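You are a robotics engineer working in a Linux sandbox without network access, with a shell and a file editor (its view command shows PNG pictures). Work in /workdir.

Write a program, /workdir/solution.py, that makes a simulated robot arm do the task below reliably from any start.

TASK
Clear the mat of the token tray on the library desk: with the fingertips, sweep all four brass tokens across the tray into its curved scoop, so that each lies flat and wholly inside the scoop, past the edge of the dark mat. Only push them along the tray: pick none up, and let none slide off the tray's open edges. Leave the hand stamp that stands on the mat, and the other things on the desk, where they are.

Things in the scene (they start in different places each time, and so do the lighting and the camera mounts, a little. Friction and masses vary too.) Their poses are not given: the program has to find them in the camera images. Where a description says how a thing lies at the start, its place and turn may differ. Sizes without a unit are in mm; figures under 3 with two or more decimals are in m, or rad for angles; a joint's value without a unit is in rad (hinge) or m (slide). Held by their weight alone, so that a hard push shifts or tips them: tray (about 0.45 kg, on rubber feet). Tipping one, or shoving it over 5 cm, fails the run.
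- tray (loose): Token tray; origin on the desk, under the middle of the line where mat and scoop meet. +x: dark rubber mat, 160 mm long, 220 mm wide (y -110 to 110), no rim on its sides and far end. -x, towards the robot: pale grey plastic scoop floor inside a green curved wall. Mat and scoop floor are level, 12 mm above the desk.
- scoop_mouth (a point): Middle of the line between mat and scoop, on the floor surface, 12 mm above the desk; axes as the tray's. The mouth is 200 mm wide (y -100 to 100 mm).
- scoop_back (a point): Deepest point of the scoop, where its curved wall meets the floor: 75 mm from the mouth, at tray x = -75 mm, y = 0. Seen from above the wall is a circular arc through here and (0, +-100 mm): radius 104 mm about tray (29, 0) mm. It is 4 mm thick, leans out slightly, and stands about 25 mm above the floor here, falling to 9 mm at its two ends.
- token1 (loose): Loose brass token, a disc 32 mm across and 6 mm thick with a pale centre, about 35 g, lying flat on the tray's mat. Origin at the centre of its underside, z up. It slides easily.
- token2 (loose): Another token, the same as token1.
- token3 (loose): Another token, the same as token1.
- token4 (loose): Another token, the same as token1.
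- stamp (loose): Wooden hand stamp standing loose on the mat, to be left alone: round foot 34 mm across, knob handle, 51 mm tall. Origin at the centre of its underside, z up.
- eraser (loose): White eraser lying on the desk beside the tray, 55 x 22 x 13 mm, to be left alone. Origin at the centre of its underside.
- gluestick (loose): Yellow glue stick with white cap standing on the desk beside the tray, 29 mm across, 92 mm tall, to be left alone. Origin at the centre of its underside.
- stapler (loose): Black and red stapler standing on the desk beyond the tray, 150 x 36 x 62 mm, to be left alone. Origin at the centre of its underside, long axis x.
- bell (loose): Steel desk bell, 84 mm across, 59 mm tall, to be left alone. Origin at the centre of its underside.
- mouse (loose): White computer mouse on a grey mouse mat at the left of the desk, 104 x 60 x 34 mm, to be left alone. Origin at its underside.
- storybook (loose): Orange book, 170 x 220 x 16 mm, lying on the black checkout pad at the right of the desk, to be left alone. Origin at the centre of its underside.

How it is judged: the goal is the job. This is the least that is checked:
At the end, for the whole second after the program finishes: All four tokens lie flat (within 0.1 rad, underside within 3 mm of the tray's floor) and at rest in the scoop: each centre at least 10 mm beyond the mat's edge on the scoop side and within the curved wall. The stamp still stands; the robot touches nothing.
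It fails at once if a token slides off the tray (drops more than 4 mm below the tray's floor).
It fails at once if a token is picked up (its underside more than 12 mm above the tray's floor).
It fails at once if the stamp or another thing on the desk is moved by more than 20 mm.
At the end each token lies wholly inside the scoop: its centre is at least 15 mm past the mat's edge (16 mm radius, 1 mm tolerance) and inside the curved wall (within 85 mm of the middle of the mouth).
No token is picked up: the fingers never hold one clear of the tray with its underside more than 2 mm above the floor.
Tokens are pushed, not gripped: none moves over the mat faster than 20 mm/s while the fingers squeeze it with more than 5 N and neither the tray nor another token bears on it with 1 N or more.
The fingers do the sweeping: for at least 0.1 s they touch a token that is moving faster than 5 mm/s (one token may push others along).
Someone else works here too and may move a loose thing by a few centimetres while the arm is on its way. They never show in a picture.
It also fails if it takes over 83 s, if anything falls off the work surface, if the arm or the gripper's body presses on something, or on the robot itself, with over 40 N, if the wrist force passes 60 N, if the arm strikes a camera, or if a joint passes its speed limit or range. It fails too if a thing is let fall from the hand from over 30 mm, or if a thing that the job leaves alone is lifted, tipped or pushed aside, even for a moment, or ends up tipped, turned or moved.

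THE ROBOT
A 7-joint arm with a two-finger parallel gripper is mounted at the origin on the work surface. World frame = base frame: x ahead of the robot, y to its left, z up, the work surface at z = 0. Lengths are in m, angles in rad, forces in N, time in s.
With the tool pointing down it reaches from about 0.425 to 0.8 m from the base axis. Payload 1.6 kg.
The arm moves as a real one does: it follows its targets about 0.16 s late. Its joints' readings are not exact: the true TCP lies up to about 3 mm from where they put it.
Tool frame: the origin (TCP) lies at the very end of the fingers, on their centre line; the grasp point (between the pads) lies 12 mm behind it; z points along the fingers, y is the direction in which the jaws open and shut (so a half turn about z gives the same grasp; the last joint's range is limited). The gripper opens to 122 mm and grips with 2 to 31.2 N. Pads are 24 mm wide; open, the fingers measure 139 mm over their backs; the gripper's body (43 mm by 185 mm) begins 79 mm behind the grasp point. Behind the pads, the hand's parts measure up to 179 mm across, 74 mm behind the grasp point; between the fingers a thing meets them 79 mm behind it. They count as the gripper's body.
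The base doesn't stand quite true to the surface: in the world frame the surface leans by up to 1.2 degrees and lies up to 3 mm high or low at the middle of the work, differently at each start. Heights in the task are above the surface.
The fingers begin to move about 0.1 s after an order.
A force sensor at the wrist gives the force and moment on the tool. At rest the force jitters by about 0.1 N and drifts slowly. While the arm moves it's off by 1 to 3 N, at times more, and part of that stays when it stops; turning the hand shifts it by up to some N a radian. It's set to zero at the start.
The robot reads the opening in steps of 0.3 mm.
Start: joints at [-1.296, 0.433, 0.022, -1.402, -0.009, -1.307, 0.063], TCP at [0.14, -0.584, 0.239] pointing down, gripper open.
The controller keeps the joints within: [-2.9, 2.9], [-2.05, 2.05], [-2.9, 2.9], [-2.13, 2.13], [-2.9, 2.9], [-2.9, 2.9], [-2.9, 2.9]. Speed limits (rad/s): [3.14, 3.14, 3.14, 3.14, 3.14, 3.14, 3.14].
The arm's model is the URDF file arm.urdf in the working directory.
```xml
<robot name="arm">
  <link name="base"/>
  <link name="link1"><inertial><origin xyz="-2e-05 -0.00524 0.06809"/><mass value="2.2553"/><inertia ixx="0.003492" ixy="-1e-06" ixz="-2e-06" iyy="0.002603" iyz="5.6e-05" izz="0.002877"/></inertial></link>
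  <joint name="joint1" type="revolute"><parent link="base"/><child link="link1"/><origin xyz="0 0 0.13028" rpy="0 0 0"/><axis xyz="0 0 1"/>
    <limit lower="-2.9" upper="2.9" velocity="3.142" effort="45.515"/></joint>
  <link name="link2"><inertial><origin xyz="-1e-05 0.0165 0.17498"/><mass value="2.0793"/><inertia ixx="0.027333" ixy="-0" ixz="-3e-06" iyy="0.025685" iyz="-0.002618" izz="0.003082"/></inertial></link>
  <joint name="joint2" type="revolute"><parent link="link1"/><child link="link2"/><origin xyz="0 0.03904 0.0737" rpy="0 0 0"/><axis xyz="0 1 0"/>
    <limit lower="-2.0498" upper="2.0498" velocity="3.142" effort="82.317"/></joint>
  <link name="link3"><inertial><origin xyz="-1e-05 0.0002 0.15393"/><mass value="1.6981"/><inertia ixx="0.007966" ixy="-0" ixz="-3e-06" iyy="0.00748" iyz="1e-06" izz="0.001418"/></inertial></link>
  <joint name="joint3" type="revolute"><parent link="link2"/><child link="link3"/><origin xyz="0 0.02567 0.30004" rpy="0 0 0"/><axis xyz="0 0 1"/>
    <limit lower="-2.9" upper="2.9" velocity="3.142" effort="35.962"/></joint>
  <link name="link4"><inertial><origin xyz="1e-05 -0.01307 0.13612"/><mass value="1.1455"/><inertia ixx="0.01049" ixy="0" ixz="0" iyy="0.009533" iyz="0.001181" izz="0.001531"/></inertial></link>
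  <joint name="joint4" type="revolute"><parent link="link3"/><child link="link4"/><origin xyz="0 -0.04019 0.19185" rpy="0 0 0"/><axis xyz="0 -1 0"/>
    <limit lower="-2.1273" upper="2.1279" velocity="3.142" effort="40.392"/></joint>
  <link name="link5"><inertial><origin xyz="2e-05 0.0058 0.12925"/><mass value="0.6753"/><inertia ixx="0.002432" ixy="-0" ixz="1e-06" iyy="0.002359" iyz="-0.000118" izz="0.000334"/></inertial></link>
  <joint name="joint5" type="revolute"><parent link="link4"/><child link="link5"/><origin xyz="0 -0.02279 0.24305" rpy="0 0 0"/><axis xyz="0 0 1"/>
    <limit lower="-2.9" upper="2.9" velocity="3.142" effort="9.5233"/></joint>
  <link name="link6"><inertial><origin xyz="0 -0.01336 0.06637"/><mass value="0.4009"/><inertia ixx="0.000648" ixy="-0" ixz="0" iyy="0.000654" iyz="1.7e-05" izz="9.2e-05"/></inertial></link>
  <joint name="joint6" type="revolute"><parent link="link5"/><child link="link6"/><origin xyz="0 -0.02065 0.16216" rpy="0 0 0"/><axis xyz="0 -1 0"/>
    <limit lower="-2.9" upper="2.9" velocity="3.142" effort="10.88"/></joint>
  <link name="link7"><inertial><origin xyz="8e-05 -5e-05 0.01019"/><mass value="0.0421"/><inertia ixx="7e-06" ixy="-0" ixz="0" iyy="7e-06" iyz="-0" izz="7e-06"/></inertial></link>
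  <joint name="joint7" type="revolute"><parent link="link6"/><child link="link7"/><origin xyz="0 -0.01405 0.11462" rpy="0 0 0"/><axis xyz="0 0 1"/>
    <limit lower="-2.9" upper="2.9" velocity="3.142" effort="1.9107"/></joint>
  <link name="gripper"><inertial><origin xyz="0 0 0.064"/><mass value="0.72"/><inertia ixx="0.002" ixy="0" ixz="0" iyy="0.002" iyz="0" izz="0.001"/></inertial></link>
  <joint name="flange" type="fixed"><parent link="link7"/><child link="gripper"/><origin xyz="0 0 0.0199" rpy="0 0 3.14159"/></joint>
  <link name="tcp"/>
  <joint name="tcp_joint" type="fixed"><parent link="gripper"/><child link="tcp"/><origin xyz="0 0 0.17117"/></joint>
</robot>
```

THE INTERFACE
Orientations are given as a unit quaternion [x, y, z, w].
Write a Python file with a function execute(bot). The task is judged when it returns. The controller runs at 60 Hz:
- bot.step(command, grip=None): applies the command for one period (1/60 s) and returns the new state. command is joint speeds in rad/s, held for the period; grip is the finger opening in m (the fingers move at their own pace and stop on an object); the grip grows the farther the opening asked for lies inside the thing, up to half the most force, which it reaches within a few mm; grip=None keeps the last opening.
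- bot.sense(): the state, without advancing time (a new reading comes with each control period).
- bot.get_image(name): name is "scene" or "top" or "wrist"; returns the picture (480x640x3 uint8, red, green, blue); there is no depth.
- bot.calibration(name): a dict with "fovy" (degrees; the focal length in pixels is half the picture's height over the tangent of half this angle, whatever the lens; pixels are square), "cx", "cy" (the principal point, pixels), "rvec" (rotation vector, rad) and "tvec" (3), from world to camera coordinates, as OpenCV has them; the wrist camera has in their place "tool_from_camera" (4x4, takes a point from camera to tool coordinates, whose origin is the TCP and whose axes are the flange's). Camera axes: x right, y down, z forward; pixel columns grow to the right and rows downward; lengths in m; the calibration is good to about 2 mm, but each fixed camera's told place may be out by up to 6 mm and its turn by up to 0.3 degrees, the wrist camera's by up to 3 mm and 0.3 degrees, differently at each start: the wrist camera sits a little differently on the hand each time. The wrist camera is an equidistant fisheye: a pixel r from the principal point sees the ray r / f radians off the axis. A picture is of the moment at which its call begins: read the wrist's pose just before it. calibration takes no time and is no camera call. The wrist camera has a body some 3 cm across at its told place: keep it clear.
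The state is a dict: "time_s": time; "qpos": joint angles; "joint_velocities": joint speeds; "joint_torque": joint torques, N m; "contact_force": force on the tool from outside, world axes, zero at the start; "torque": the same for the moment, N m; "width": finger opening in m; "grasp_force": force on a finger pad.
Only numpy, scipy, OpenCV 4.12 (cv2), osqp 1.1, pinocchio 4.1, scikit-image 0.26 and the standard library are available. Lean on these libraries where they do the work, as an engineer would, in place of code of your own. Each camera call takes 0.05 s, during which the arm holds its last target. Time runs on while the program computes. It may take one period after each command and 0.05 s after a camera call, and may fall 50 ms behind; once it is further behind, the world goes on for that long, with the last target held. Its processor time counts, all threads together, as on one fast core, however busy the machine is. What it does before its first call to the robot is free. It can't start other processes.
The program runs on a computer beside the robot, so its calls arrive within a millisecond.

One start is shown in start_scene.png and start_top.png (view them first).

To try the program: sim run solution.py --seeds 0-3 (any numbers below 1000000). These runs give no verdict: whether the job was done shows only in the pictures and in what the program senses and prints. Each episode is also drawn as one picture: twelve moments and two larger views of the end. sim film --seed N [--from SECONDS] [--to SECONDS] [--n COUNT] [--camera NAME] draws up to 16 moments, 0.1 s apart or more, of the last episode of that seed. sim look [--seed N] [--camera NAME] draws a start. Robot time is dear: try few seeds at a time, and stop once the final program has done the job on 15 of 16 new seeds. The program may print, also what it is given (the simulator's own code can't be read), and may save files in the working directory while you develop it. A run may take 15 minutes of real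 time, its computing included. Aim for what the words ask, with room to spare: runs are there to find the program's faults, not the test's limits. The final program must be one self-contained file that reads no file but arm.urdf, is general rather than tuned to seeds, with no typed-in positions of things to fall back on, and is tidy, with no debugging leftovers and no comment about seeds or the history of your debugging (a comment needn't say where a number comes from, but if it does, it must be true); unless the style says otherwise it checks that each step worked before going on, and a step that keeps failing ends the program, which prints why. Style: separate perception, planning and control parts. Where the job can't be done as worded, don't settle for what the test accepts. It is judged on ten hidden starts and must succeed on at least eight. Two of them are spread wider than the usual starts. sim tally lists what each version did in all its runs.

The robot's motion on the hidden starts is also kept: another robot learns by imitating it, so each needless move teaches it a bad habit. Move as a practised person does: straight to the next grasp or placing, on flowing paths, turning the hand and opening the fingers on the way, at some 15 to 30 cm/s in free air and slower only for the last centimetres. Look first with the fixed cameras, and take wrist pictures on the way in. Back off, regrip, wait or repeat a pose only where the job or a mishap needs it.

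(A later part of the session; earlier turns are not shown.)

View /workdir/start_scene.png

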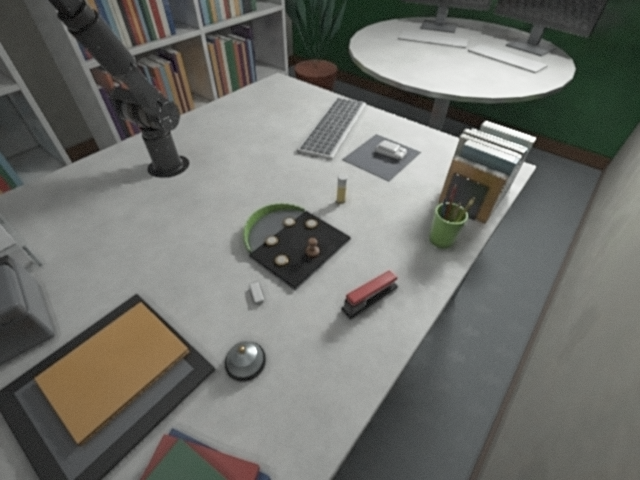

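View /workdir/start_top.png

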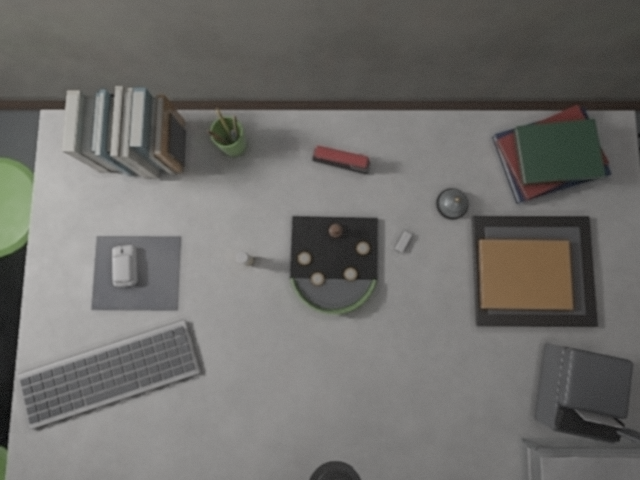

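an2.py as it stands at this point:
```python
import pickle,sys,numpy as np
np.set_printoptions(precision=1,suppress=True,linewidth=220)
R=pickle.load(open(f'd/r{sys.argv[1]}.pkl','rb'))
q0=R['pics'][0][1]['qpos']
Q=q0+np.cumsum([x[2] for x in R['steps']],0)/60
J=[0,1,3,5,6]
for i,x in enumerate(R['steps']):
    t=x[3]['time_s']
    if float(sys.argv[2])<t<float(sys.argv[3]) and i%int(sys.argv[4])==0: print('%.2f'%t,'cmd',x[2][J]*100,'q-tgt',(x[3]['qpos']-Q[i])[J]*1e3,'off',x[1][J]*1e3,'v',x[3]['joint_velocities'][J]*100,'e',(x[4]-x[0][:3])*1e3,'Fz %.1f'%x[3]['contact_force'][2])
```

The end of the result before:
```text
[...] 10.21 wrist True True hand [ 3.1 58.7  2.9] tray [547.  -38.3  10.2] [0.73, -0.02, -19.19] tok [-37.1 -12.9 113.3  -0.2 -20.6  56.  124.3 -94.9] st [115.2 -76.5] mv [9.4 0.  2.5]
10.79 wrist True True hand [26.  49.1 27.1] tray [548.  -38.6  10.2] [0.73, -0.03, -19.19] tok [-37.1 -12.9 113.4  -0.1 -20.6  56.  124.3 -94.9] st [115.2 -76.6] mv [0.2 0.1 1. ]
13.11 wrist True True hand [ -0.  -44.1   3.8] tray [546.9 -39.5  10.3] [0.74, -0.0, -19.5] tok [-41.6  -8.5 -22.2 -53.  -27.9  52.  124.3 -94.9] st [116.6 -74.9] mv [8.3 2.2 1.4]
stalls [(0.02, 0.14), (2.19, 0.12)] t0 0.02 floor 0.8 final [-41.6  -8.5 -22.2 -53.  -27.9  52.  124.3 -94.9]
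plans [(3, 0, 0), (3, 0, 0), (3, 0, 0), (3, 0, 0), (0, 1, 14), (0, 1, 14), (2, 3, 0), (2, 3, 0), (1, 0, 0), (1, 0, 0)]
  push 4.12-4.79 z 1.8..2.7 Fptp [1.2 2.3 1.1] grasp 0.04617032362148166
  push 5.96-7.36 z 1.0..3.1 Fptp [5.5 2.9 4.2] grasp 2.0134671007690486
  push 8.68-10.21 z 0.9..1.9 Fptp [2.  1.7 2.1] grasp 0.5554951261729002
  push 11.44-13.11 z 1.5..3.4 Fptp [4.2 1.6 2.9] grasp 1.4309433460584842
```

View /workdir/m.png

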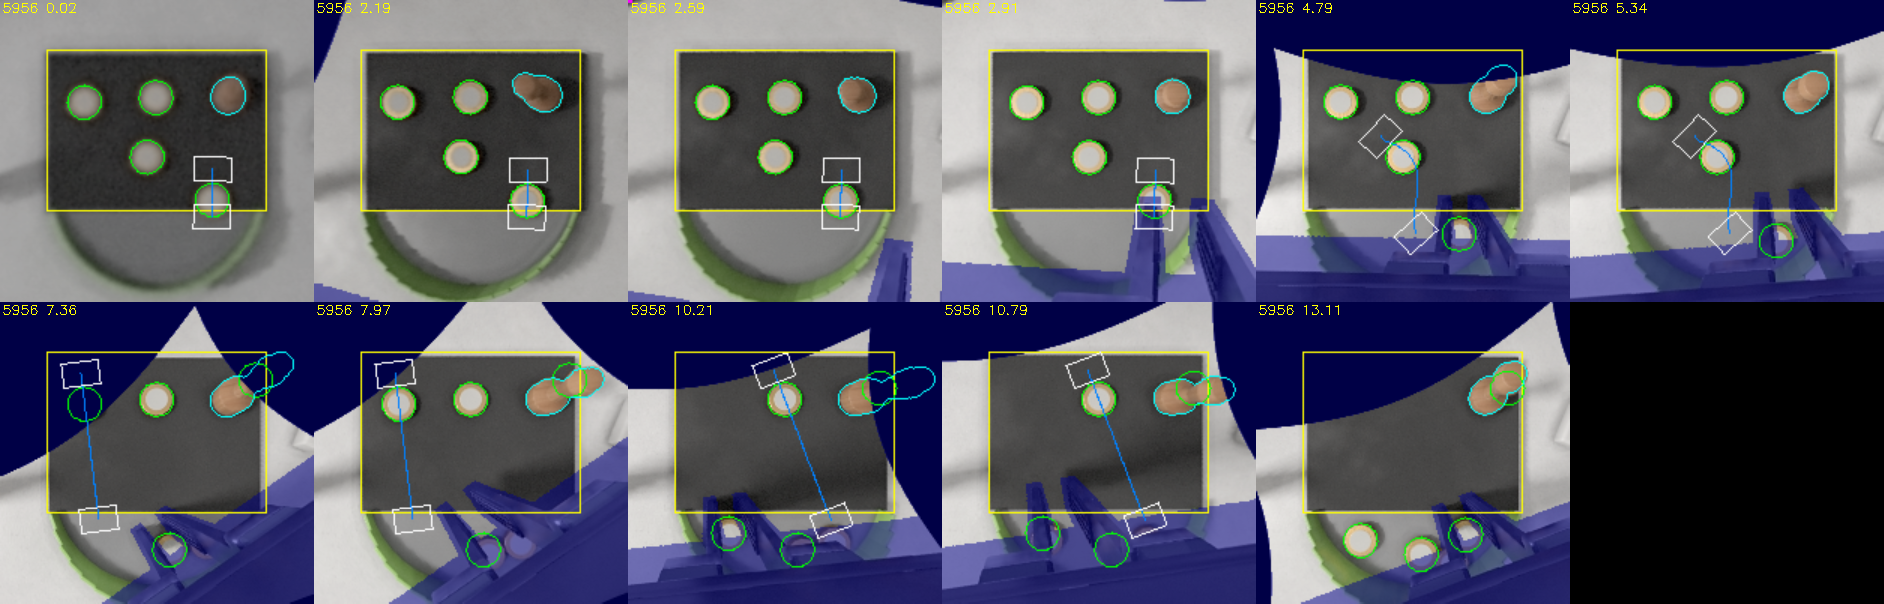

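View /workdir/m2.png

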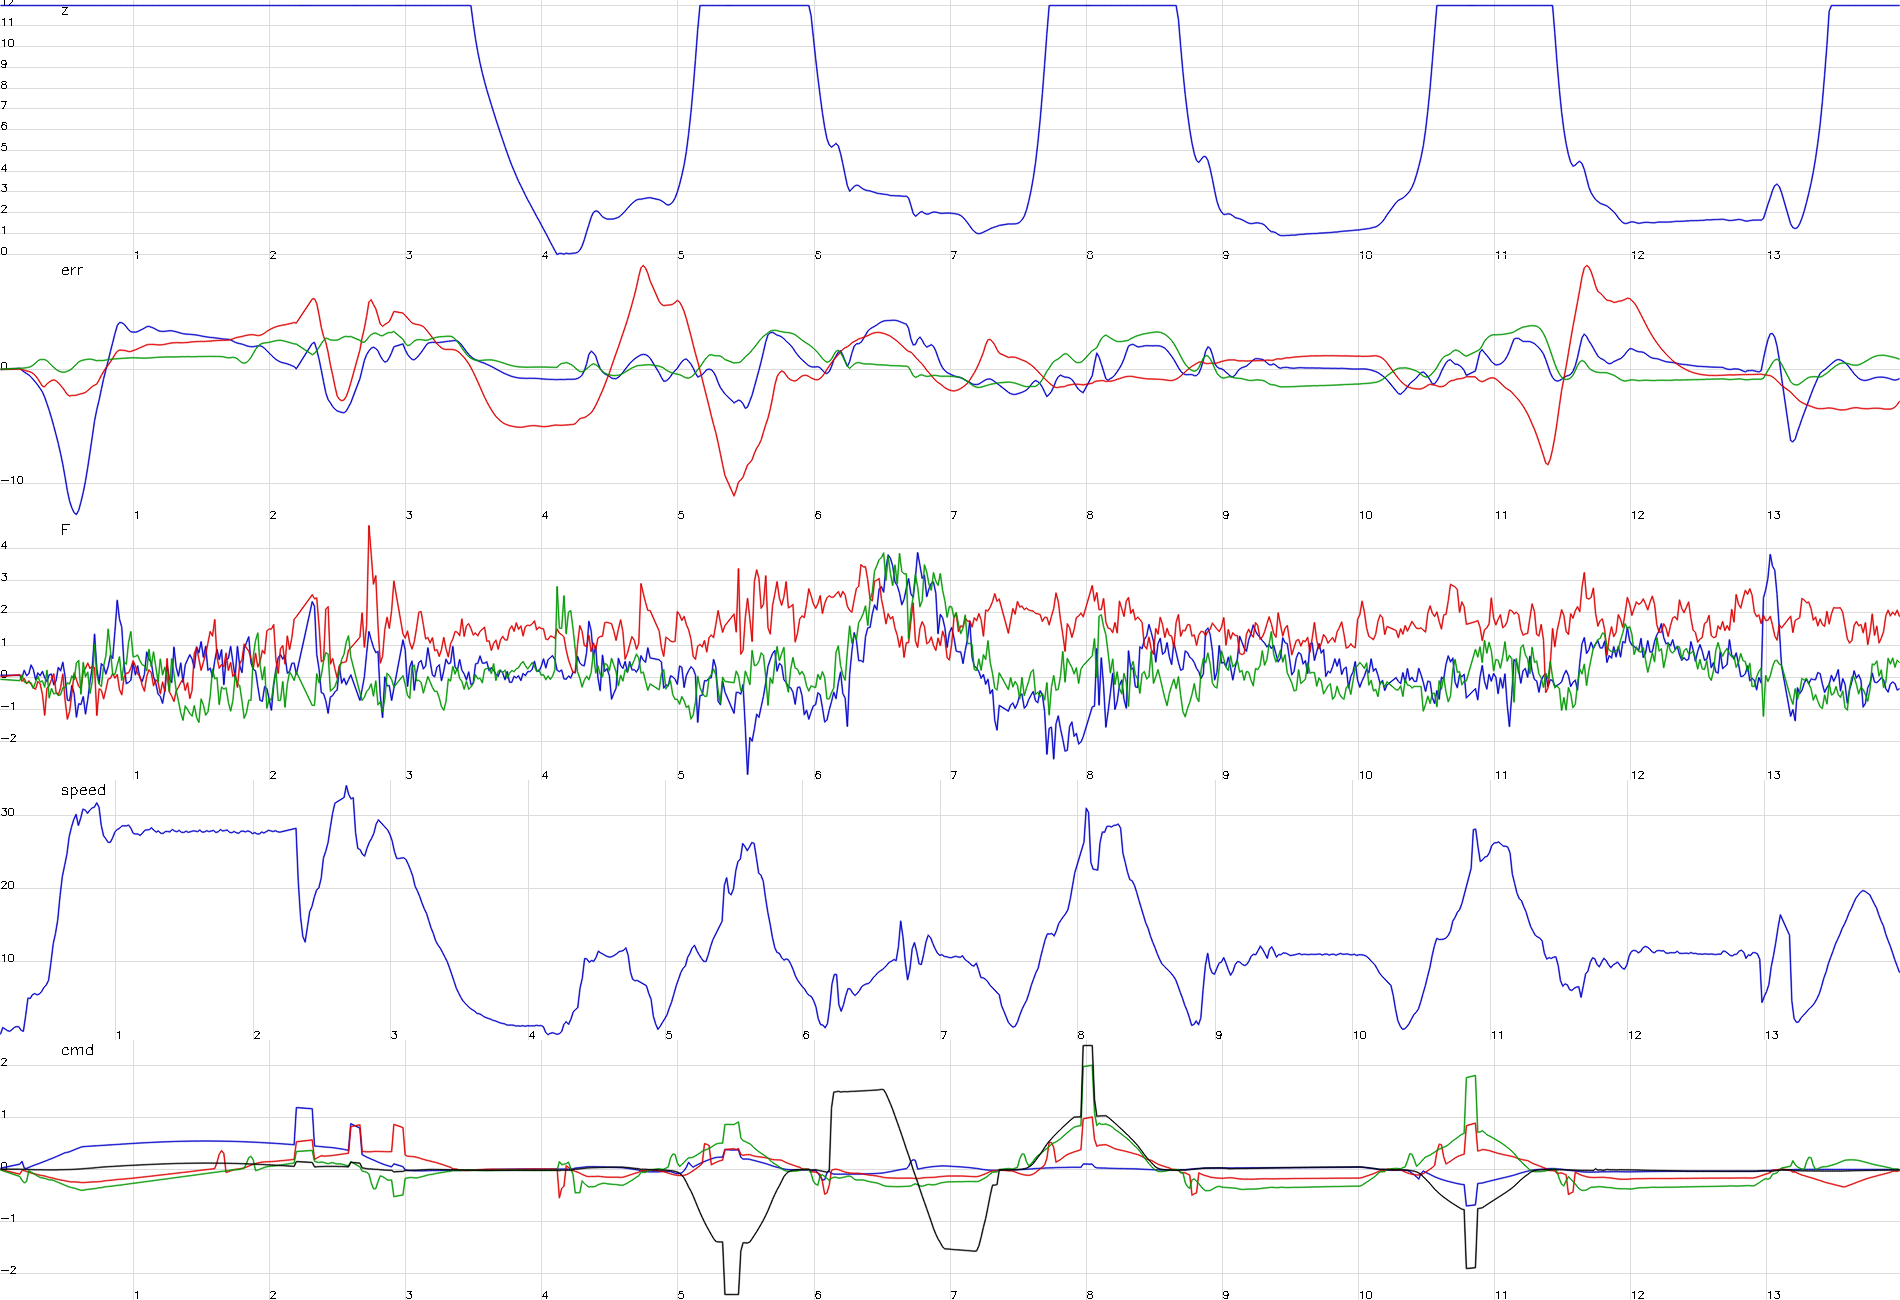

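```bash
cd /workdir; sim film --seed 2 --from 5.9 --to 7.4 --n 16 --camera wrist; cat > an2.py <<'E'
import pickle,sys,numpy as np,ex1,pinocchio as pin
np.set_printoptions(precision=1,suppress=True,linewidth=220)
R=pickle.load(open(f'd/r{sys.argv[1]}.pkl','rb'))
q0=R['pics'][0][1]['qpos']
Q=q0+np.cumsum([x[2] for x in R['steps']],0)/60
for i,x in enumerate(R['steps']):
    s=x[3];t=s['time_s']
    if float(sys.argv[2])<t<float(sys.argv[3]) and i%int(sys.argv[4])==0: print('%.2f'%t,'tgt1 %.1f q1 %.1f'%(Q[i,0]*1e3,s['qpos'][0]*1e3),'tau',(s['joint_torque']-pin.computeGeneralizedGravity(ex1.m,ex1.d,s['qpos']))[[0,1,3]],'p',x[4]*1e3,'e',(x[4]-x[1])*1e3,'F',s['contact_force'],'M',s['torque']*100,'g %.2f w %.1f'%(s['grasp_force'],s['width']*1e3))
E
python3 an2.py 59561 3.1 7.6 3
```

```text
picture: /workdir/pics/part_0_2.png
3.14 tgt1 -145.0 q1 -142.2 tau [ 0.9  6.2 -2. ] p [ 571.2 -103.6   68.3] e [2.1 3.6 2.6] F [ 0.4  1.2 -0.2] M [ 1.8 -2.3 -0.9] g 0.00 w 21.9
3.19 tgt1 -145.7 q1 -141.8 tau [ 1.3  6.3 -2. ] p [ 571.8 -103.6   58.1] e [2.4 2.8 2.7] F [ 0.1  1.2 -0.3] M [ 0.7 -2.8 -0.7] g 0.00 w 21.9
3.24 tgt1 -146.1 q1 -142.0 tau [ 1.   6.3 -1.9] p [ 571.9 -103.8   49. ] e [2.4 2.1 2.9] F [ 0.4  0.7 -0.6] M [-1.7 -1.2 -0.9] g 0.00 w 21.9
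3.29 tgt1 -146.5 q1 -142.0 tau [ 0.6  6.2 -1.9] p [ 572.  -103.8   41.2] e [2.4 1.8 2.9] F [ 0.6  0.9 -0.7] M [-0.5 -1.3 -1.1] g 0.00 w 21.9
3.34 tgt1 -146.8 q1 -141.8 tau [-0.8  6.8 -2. ] p [ 572.  -103.7   34.7] e [2.5 1.7 2.8] F [1.  1.2 0.4] M [-0.1 -1.1 -0.6] g 0.00 w 21.9
3.39 tgt1 -147.1 q1 -141.8 tau [-2.1  6.4 -2. ] p [ 571.8 -103.9   29.1] e [2.4 1.5 2.2] F [ 0.6  1.3 -0. ] M [ 0.5 -2.9 -0.6] g 0.00 w 21.9
3.44 tgt1 -147.4 q1 -142.1 tau [-2.2  6.2 -1.8] p [ 570.9 -104.4   24.6] e [1.6 0.8 1.3] F [-0.1  1.6 -0.1] M [ 0.4 -1.1 -1. ] g 0.00 w 21.9
3.49 tgt1 -147.6 q1 -142.9 tau [-2.1  6.5 -1.9] p [ 570.3 -105.4   21.6] e [ 1.  -0.2  0.9] F [-0.2  1.3 -0.2] M [-0.5 -1.3 -0.6] g 0.00 w 21.9
3.54 tgt1 -147.6 q1 -144.2 tau [-2.   6.8 -2. ] p [ 570.  -106.7   19.7] e [ 0.7 -1.5  0.8] F [ 0.7  1.4 -0. ] M [-0.5 -1.3 -0.8] g 0.00 w 21.9
3.59 tgt1 -147.4 q1 -145.6 tau [-1.9  7.1 -2.1] p [ 569.7 -108.    18.3] e [ 0.4 -2.8  0.8] F [0.5 1.1 0.3] M [-1.1 -0.8 -0.8] g 0.00 w 21.9
3.64 tgt1 -147.0 q1 -146.9 tau [-1.8  7.2 -2.1] p [ 569.4 -109.    17.3] e [ 0.2 -3.8  0.8] F [0.2 1.1 0.4] M [-1.1 -1.6 -0.9] g 0.00 w 21.9
3.69 tgt1 -146.5 q1 -148.0 tau [-1.8  7.2 -2.1] p [ 569.1 -109.6   16.2] e [-0.2 -4.5  0.6] F [0.2 1.2 0.2] M [-1.2 -2.6 -0.5] g 0.00 w 21.9
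3.74 tgt1 -145.8 q1 -148.7 tau [-1.8  7.2 -2.1] p [ 568.8 -110.    15.3] e [-0.5 -4.8  0.5] F [ 0.2  1.2 -0. ] M [-1.  -1.4 -1. ] g 0.00 w 21.9
3.79 tgt1 -144.9 q1 -149.0 tau [-1.9  7.2 -2.1] p [ 568.6 -110.1   14.4] e [-0.7 -5.   0.3] F [0.  1.4 0.2] M [-0.7 -1.7 -1.3] g 0.00 w 21.9
3.84 tgt1 -144.1 q1 -149.1 tau [-1.8  7.2 -2.1] p [ 568.5 -110.2   13.7] e [-0.8 -5.1  0.2] F [-0.1  1.6  0.4] M [-0.7 -2.1 -1.4] g 0.00 w 21.9
3.89 tgt1 -143.2 q1 -149.1 tau [-1.4  7.2 -2.1] p [ 568.5 -110.1   13. ] e [-0.8 -5.   0.2] F [0.2 1.6 0.3] M [-1.1 -1.3 -0.5] g 0.00 w 21.9
3.94 tgt1 -142.4 q1 -149.0 tau [-0.8  7.3 -2.1] p [ 568.5 -110.    12.4] e [-0.8 -4.9  0.2] F [0.5 1.8 0.4] M [-0.6 -1.6 -0.8] g 0.00 w 21.9
3.99 tgt1 -141.5 q1 -149.1 tau [-0.1  7.3 -2.1] p [ 568.4 -110.1   11.8] e [-0.8 -5.   0.2] F [0.4 1.5 0.1] M [-0.5 -2.  -1.8] g 0.00 w 21.9
4.04 tgt1 -140.7 q1 -149.1 tau [ 0.6  7.3 -2.1] p [ 568.4 -110.1   11.2] e [-0.9 -5.   0.2] F [0.6 1.2 0.1] M [-0.4 -2.3 -0.5] g 0.00 w 21.9
4.09 tgt1 -139.8 q1 -149.0 tau [ 1.5  7.3 -2.1] p [ 568.4 -110.    10.6] e [-0.9 -4.9  0.2] F [0.6 1.2 0.3] M [-0.6 -1.7 -0.5] g 0.00 w 21.9
4.14 tgt1 -139.0 q1 -149.0 tau [ 1.6  7.2 -2.3] p [ 568.4 -110.    10.4] e [-0.9 -4.9  0.5] F [0.2 1.3 1.5] M [ 4.  -0.2  0.7] g 0.51 w 21.9
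4.19 tgt1 -138.2 q1 -148.4 tau [ 1.8 -4.3 -0.9] p [ 568.4 -110.    10.4] e [-0.9 -4.8  0.5] F [0.1 0.6 2. ] M [-15.   -0.2  -1.4] g 0.88 w 21.9
4.24 tgt1 -136.9 q1 -148.8 tau [ 1.8 -7.2  1.1] p [ 568.4 -109.9   10.5] e [-0.8 -4.8  0.1] F [0.2 0.2 0.9] M [-15.4  -0.4  -1.2] g 0.35 w 21.9
4.29 tgt1 -134.6 q1 -149.8 tau [ 1.8 -8.6 -1.2] p [ 568.3 -109.2   10.8] e [-0.5 -4.2 -0.2] F [ 0.4  1.4 -0.3] M [-0.6 -0.5 -0.7] g 0.00 w 21.9
4.34 tgt1 -131.7 q1 -149.4 tau [ 1.8 -7.8 -2.7] p [ 569.  -108.5   11.8] e [ 1.3 -4.   0.2] F [ 1.7  1.3 -0.1] M [-1.2 -9.5 -0.3] g 0.00 w 21.9
4.39 tgt1 -128.6 q1 -148.0 tau [ 1.8 -7.  -2.8] p [ 566.7 -106.8   12.5] e [ 1.2 -3.2  0.4] F [1.  0.9 0.2] M [-2.9 -9.8 -0.3] g 0.00 w 21.9
4.44 tgt1 -125.6 q1 -145.2 tau [ 1.8 -7.5 -2.2] p [ 562.2 -104.3   12.2] e [-0.2 -1.8 -0.2] F [0.7 1.3 0. ] M [-3.  -8.3 -1.4] g 0.15 w 21.9
4.49 tgt1 -122.8 q1 -141.4 tau [ 1.6 -7.6 -2.3] p [ 558.  -101.4   12.1] e [-0.6 -0.3 -0.5] F [0.1 1.7 0.2] M [-4.4 -5.2 -0.5] g 0.06 w 21.9
4.54 tgt1 -120.3 q1 -136.9 tau [ 1.6 -7.4 -2. ] p [553.5 -98.   12.2] e [-0.8  1.4 -0.5] F [-0.3  1.2  0.2] M [-2.1 -1.7 -0.9] g 0.05 w 21.9
4.59 tgt1 -118.1 q1 -131.8 tau [ 1.6 -7.4 -2.1] p [549.4 -94.5  12.5] e [-0.3  3.1 -0.3] F [ 0.3  1.4 -0.1] M [-1.3 -2.2 -1.1] g 0.03 w 21.9
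4.64 tgt1 -116.5 q1 -126.0 tau [ 1.6 -7.  -2.2] p [545.4 -90.9  12.9] e [0.5 5.  0. ] F [0.5 1.  0.4] M [-1.9 -2.3 -0.8] g 0.03 w 21.9
4.69 tgt1 -115.9 q1 -119.7 tau [ 1.1 -6.6 -2. ] p [541.3 -86.9  13.2] e [1.  7.2 0.3] F [0.2 0.9 0.7] M [-2.  -2.3 -0.3] g 0.03 w 21.9
4.74 tgt1 -116.7 q1 -116.2 tau [-0.3 -6.2 -1.9] p [537.4 -83.5  13.3] e [1.3 9.1 0.4] F [0.5 2.6 0.2] M [ 8.8 -2.1 -0.9] g 0.04 w 21.9
4.79 tgt1 -118.4 q1 -116.1 tau [ 1.  -6.1 -1.9] p [533.7 -83.6  13.3] e [1.  7.8 0.4] F [ 0.6  2.1 -0.2] M [ 1.6 -1.5 -0.9] g 0.03 w 21.9
4.89 tgt1 -119.8 q1 -117.8 tau [-1.7 -6.7 -1.9] p [527.5 -84.2  13. ] e [-1.   5.6  0.1] F [-0.3  0.7  0.3] M [-3.1  4.1 -0.1] g 0.03 w 21.9
4.94 tgt1 -121.3 q1 -117.3 tau [-1.8 -7.3 -1.8] p [526.9 -83.8  12.9] e [-0.6  5.7 -0.2] F [ 0.1  1.1 -0.1] M [-2.2  0.3 -0.5] g 0.03 w 21.9
4.99 tgt1 -124.2 q1 -117.0 tau [-2.8 -7.5 -0.4] p [527.1 -83.2  13.5] e [ 0.1  6.  -0.4] F [-0.2  2.  -0.7] M [ 4.7  0.4 -0.1] g 0.01 w 21.9
5.04 tgt1 -126.4 q1 -118.5 tau [-2.8 -7.5  2.4] p [527.9 -84.2  14.8] e [ 0.9  5.1 -0.7] F [-0.3  1.9 -0.7] M [ 3.9 -2.2 -1.4] g 0.00 w 21.9
5.09 tgt1 -121.6 q1 -121.5 tau [-1.7 -8.1  2.6] p [528.1 -86.3  17.3] e [ 0.5  2.9 -0.7] F [ 0.3  1.2 -1.3] M [ 0.9 -1.5 -1.3] g 0.00 w 21.9
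5.14 tgt1 -117.6 q1 -123.8 tau [-1.6 -7.   2.6] p [528.4 -88.5  21.3] e [-0.7  0.7 -0. ] F [-1.4  1.   0. ] M [-1.1  7.8 -1. ] g 0.00 w 21.9
5.19 tgt1 -110.4 q1 -125.0 tau [ 0.4 -6.   2.4] p [531.3 -90.2  25.8] e [-0.2 -1.6  0.8] F [-0.1  1.2 -0.6] M [-2.9  1.6 -2. ] g 0.00 w 21.9
5.24 tgt1 -100.5 q1 -125.2 tau [1.8 3.5 1.9] p [535.2 -91.2  29.9] e [-0.  -4.1  1.3] F [0.  1.3 0.1] M [-2.9 -1.7 -2.3] g 0.00 w 21.9
5.29 tgt1 -88.6 q1 -124.5 tau [1.8 8.  2.4] p [539.2 -91.4  33.1] e [-1.1 -6.4  1.2] F [-0.7  2.1 -0.4] M [-0.1  2.6 -1.3] g 0.00 w 21.9
5.34 tgt1 -73.8 q1 -121.8 tau [3.3 7.8 2.2] p [544.7 -91.   35.5] e [-2.1 -9.3  0.9] F [-0.4  1.6 -0.1] M [ 0.1  0.4 -1.8] g 0.00 w 21.9
5.44 tgt1 -54.5 q1 -105.2 tau [1.8 7.4 2. ] p [559.6 -83.3  38.9] e [-2.7 -9.8  0.6] F [-0.5  3.4  0.1] M [12.  -4.3 -1.7] g 0.00 w 21.9
5.49 tgt1 -43.4 q1 -93.2 tau [1.6 8.  2.4] p [567.3 -77.5  40.5] e [-3.4 -8.9  1.1] F [-1.6  1.9  0.2] M [-2.8  3.8 -0.9] g 0.00 w 21.9
5.54 tgt1 -33.3 q1 -81.0 tau [1.6 7.4 2.2] p [577.3 -71.4  41.6] e [-2.2 -7.9  1.7] F [-2.   1.1  0.8] M [-6.5  1.8 -1.1] g 0.00 w 21.9
5.59 tgt1 -24.8 q1 -68.9 tau [1.6 7.5 1.8] p [588.4 -64.9  42.5] e [-0.1 -6.6  2.5] F [-1.2  3.1  0.5] M [-1.4 -3.  -0.3] g 0.00 w 21.9
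5.64 tgt1 -18.1 q1 -56.7 tau [1.6 7.7 1.6] p [599.4 -58.   42.6] e [ 2.4 -4.8  3.1] F [-0.2  3.2  0. ] M [ 0.7 -4.6 -1. ] g 0.00 w 21.9
5.69 tgt1 -13.4 q1 -44.4 tau [0.8 7.7 1.4] p [608.2 -50.8  41.8] e [ 3.3 -2.5  3.4] F [ 0.8  2.2 -0.2] M [-1.8 -6.9 -0.2] g 0.00 w 21.9
5.74 tgt1 -10.8 q1 -34.8 tau [-0.5  7.7  1.5] p [614.8 -44.4  39.9] e [ 2.9 -0.3  3.3] F [0.4 2.5 0.5] M [ 5.1 -5.4  1.9] g 0.00 w 21.9
5.79 tgt1 -9.8 q1 -28.8 tau [0.6 7.5 1.5] p [619.9 -41.1  37.1] e [ 2.5 -0.5  3.2] F [-0.1  3.  -0.1] M [ 1.6 -5.5 -0.3] g 0.00 w 21.9
5.84 tgt1 -9.5 q1 -24.8 tau [1.4 7.5 1.5] p [623.5 -38.9  33.6] e [ 1.9 -1.   3.1] F [-0.4  2.3  0.6] M [-0.4 -6.3 -1. ] g 0.00 w 21.9
5.89 tgt1 -9.4 q1 -21.6 tau [1.  7.2 2. ] p [625.5 -36.7  29.4] e [ 1.  -0.7  2.7] F [-0.3  1.8  0.1] M [ 0.8 -3.7  0.6] g 0.00 w 21.9
5.94 tgt1 -9.4 q1 -19.3 tau [0.8 7.1 2.2] p [626.9 -35.3  25.4] e [ 0.5 -0.5  2.3] F [-1.   2.3 -0.3] M [ 1.7 -2.4  0.2] g 0.00 w 21.9
5.99 tgt1 -9.9 q1 -18.3 tau [1.3 7.1 2.2] p [627.8 -34.8  22. ] e [ 0.2 -0.8  1.9] F [-0.9  2.3 -0.3] M [-1.  -3.  -1.1] g 0.00 w 21.9
6.04 tgt1 -13.1 q1 -17.7 tau [1.5 6.9 1.2] p [628.3 -34.4  19.2] e [ 0.2 -0.8  1.2] F [-0.5  2.5 -0. ] M [-2.2 -6.2 -0.3] g 0.00 w 21.9
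6.09 tgt1 -20.4 q1 -17.3 tau [-0.7  6.1 -2. ] p [627.7 -33.5  17.1] e [-0.3  0.   0.6] F [-1.3  2.5 -0.6] M [-0.3 -1.  -0.2] g 0.00 w 21.9
6.14 tgt1 -23.3 q1 -17.5 tau [-2.5 -5.2 -2.1] p [628.1 -33.1  16.8] e [0.8 0.8 1.3] F [-0.4  2.5 -0.3] M [ 0.8 -7.6 -0.1] g 0.00 w 21.9
6.19 tgt1 -27.3 q1 -18.6 tau [-2.9 -6.8 -3. ] p [627.3 -33.6  16.4] e [1.6 1.6 1.5] F [0.2 2.5 0.4] M [  1.1 -12.    0.4] g 0.00 w 21.9
6.24 tgt1 -31.4 q1 -21.1 tau [-2.6 -8.2 -1.9] p [624.  -34.9  14.8] e [0.3 2.  0.3] F [-1.5  2.2  0.8] M [  4.9 -12.4   2. ] g 0.77 w 21.9
6.29 tgt1 -35.3 q1 -24.1 tau [-2.6 -6.6 -3.7] p [623.5 -36.6  14.8] e [2.  2.4 0.5] F [1.4 2.4 1.3] M [  5.4 -25.2   2.2] g 0.68 w 21.9
6.34 tgt1 -39.2 q1 -27.5 tau [-2.6 -5.5 -3.3] p [621.3 -38.7  14.7] e [2.4 2.7 0.5] F [0.5 3.5 1.8] M [  6.1 -28.3   1.8] g 1.07 w 21.9
6.39 tgt1 -43.0 q1 -31.2 tau [-2.4 -5.7 -4. ] p [619.7 -40.9  14.5] e [3.3 3.  0.5] F [1.5 3.  1.6] M [  8.  -39.2   0.9] g 1.33 w 21.9
6.44 tgt1 -46.5 q1 -34.7 tau [-2.6 -5.  -4.1] p [617.2 -43.1  14.4] e [3.8 3.2 0.4] F [2.3 3.  3.3] M [  5.1 -43.8   0.2] g 1.59 w 21.9
6.49 tgt1 -49.7 q1 -38.4 tau [-2.5 -4.8 -4.5] p [614.5 -45.3  14.3] e [4.2 3.2 0.4] F [2.8 2.4 3.7] M [  5.5 -48.9   1. ] g 1.74 w 21.9
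6.54 tgt1 -52.1 q1 -42.1 tau [-2.3 -4.6 -4.6] p [611.  -47.6  14.2] e [4.3 3.  0.4] F [3.8 2.  3.8] M [  1.3 -50.3   1.5] g 1.90 w 21.9
6.59 tgt1 -53.2 q1 -45.6 tau [-2.1 -4.4 -4.7] p [607.1 -49.7  14.1] e [4.3 2.6 0.3] F [3.  1.5 3.5] M [ -1.8 -53.7   0. ] g 1.96 w 21.9
6.64 tgt1 -53.1 q1 -48.6 tau [-1.8 -4.2 -4.7] p [602.5 -51.4  14.1] e [4.1 2.1 0.3] F [2.3 1.3 3.3] M [ -5.4 -52.5   0.1] g 2.01 w 21.9
6.69 tgt1 -51.2 q1 -50.9 tau [-1.6 -4.3 -4.6] p [597.2 -52.7  13.9] e [3.6 1.6 0.2] F [3.1 1.1 1.2] M [ -6.5 -35.9  -0.3] g 0.84 w 21.9
6.74 tgt1 -42.1 q1 -52.3 tau [-1.3 -5.7 -3.6] p [590.8 -53.3  13. ] e [ 2.2  1.1 -0.7] F [3.1 1.1 3.2] M [ -8.7 -44.5  -0.1] g 1.92 w 21.9
6.79 tgt1 -40.9 q1 -53.1 tau [ 1.8 -4.9 -4.1] p [586.1 -53.4  13.2] e [ 2.6  0.5 -0.5] F [3.1 1.7 2.4] M [ -4.5 -37.3  -0.4] g 1.40 w 21.9
6.84 tgt1 -38.5 q1 -53.0 tau [ 1.8 -5.2 -3.7] p [580.5 -53.2  13.1] e [ 2.1 -0.3 -0.6] F [2.8 1.1 2.9] M [ -8.  -37.3  -1.1] g 1.57 w 21.9
6.89 tgt1 -35.2 q1 -52.1 tau [ 1.8 -5.4 -3.9] p [575.  -52.4  13.2] e [ 1.6 -1.  -0.5] F [2.6 0.8 3. ] M [ -8.2 -35.3  -2.2] g 1.37 w 21.9
6.94 tgt1 -31.4 q1 -50.5 tau [ 1.8 -5.1 -3.2] p [568.5 -51.   13.1] e [ 0.1 -1.4 -0.6] F [1.9 1.4 2.7] M [ -6.5 -27.7  -2.2] g 1.33 w 21.9
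6.99 tgt1 -27.7 q1 -48.0 tau [ 1.8 -5.3 -3.1] p [563.1 -49.3  13.1] e [-0.4 -1.8 -0.6] F [1.4 0.6 2.2] M [ -6.9 -21.4  -1.4] g 1.15 w 21.9
7.04 tgt1 -24.3 q1 -44.7 tau [ 1.7 -5.4 -2.9] p [558.2 -47.2  13.1] e [-0.6 -1.8 -0.6] F [0.8 2.  2. ] M [ -6.3 -14.8  -1.6] g 1.00 w 21.9
7.09 tgt1 -21.3 q1 -41.0 tau [ 1.6 -5.7 -2.7] p [553.4 -44.8  12.9] e [-0.8 -1.5 -0.8] F [0.4 1.6 1.5] M [-3.7 -8.7 -0.6] g 0.65 w 21.9
7.14 tgt1 -18.9 q1 -36.8 tau [ 1.6 -6.6 -2.3] p [548.8 -42.2  12.5] e [-1.1 -0.9 -1.2] F [1.8 1.8 1.1] M [-3.1 -6.1 -0.6] g 0.29 w 21.9
7.19 tgt1 -17.2 q1 -32.0 tau [ 1.6 -7.2 -2.1] p [544.4 -39.5  12.2] e [-1.3  0.1 -1.6] F [0.3 1.8 0.2] M [-2.7 -5.1 -0.5] g 0.19 w 21.9
7.24 tgt1 -16.4 q1 -26.9 tau [ 0.9 -6.9 -2.2] p [540.5 -36.5  12.2] e [-1.   1.5 -1.5] F [0.1 1.3 0.7] M [-4.4 -5.2 -0.6] g 0.18 w 21.9
7.29 tgt1 -16.5 q1 -23.7 tau [ 0.2 -6.6 -2.1] p [536.8 -34.2  12.4] e [-0.8  2.6 -1.3] F [-0.5  2.2  0.5] M [ 5.8 -4.8 -0.6] g 0.14 w 21.9
7.34 tgt1 -16.8 q1 -22.9 tau [ 1.4 -6.4 -1.8] p [533.1 -34.3  12.5] e [-1.2  1.7 -1.2] F [-1.6  2.4 -0.4] M [-1.  -1.9  1. ] g 0.08 w 21.9
7.44 tgt1 -16.9 q1 -21.8 tau [ 1.3 -6.5 -1.9] p [527.6 -33.9  12.6] e [-2.1  1.1 -1.1] F [-0.8  1.8  0. ] M [ 0.2 -1.6  0. ] g 0.06 w 21.9
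7.49 tgt1 -16.8 q1 -21.5 tau [ 1.3 -6.9 -1.8] p [526.4 -33.8  12.6] e [-2.1  1.  -1.3] F [-0.8  2.4 -0.2] M [ 0.3 -2.3  0. ] g 0.06 w 21.9
7.54 tgt1 -16.3 q1 -21.5 tau [ 1.5 -7.7 -1.7] p [526.  -33.8  13. ] e [-1.9  0.8 -1.5] F [-0.9  2.1 -0.5] M [-0.2 -2.5 -0.4] g 0.04 w 21.9
7.59 tgt1 -15.5 q1 -21.3 tau [ 1.4 -8.   1.8] p [526.4 -33.9  14.2] e [-1.3  0.4 -1.5] F [-0.5  2.1  0.2] M [-1.  -2.7  0.2] g 0.02 w 21.9
```

View /workdir/pics/part_0_2.png

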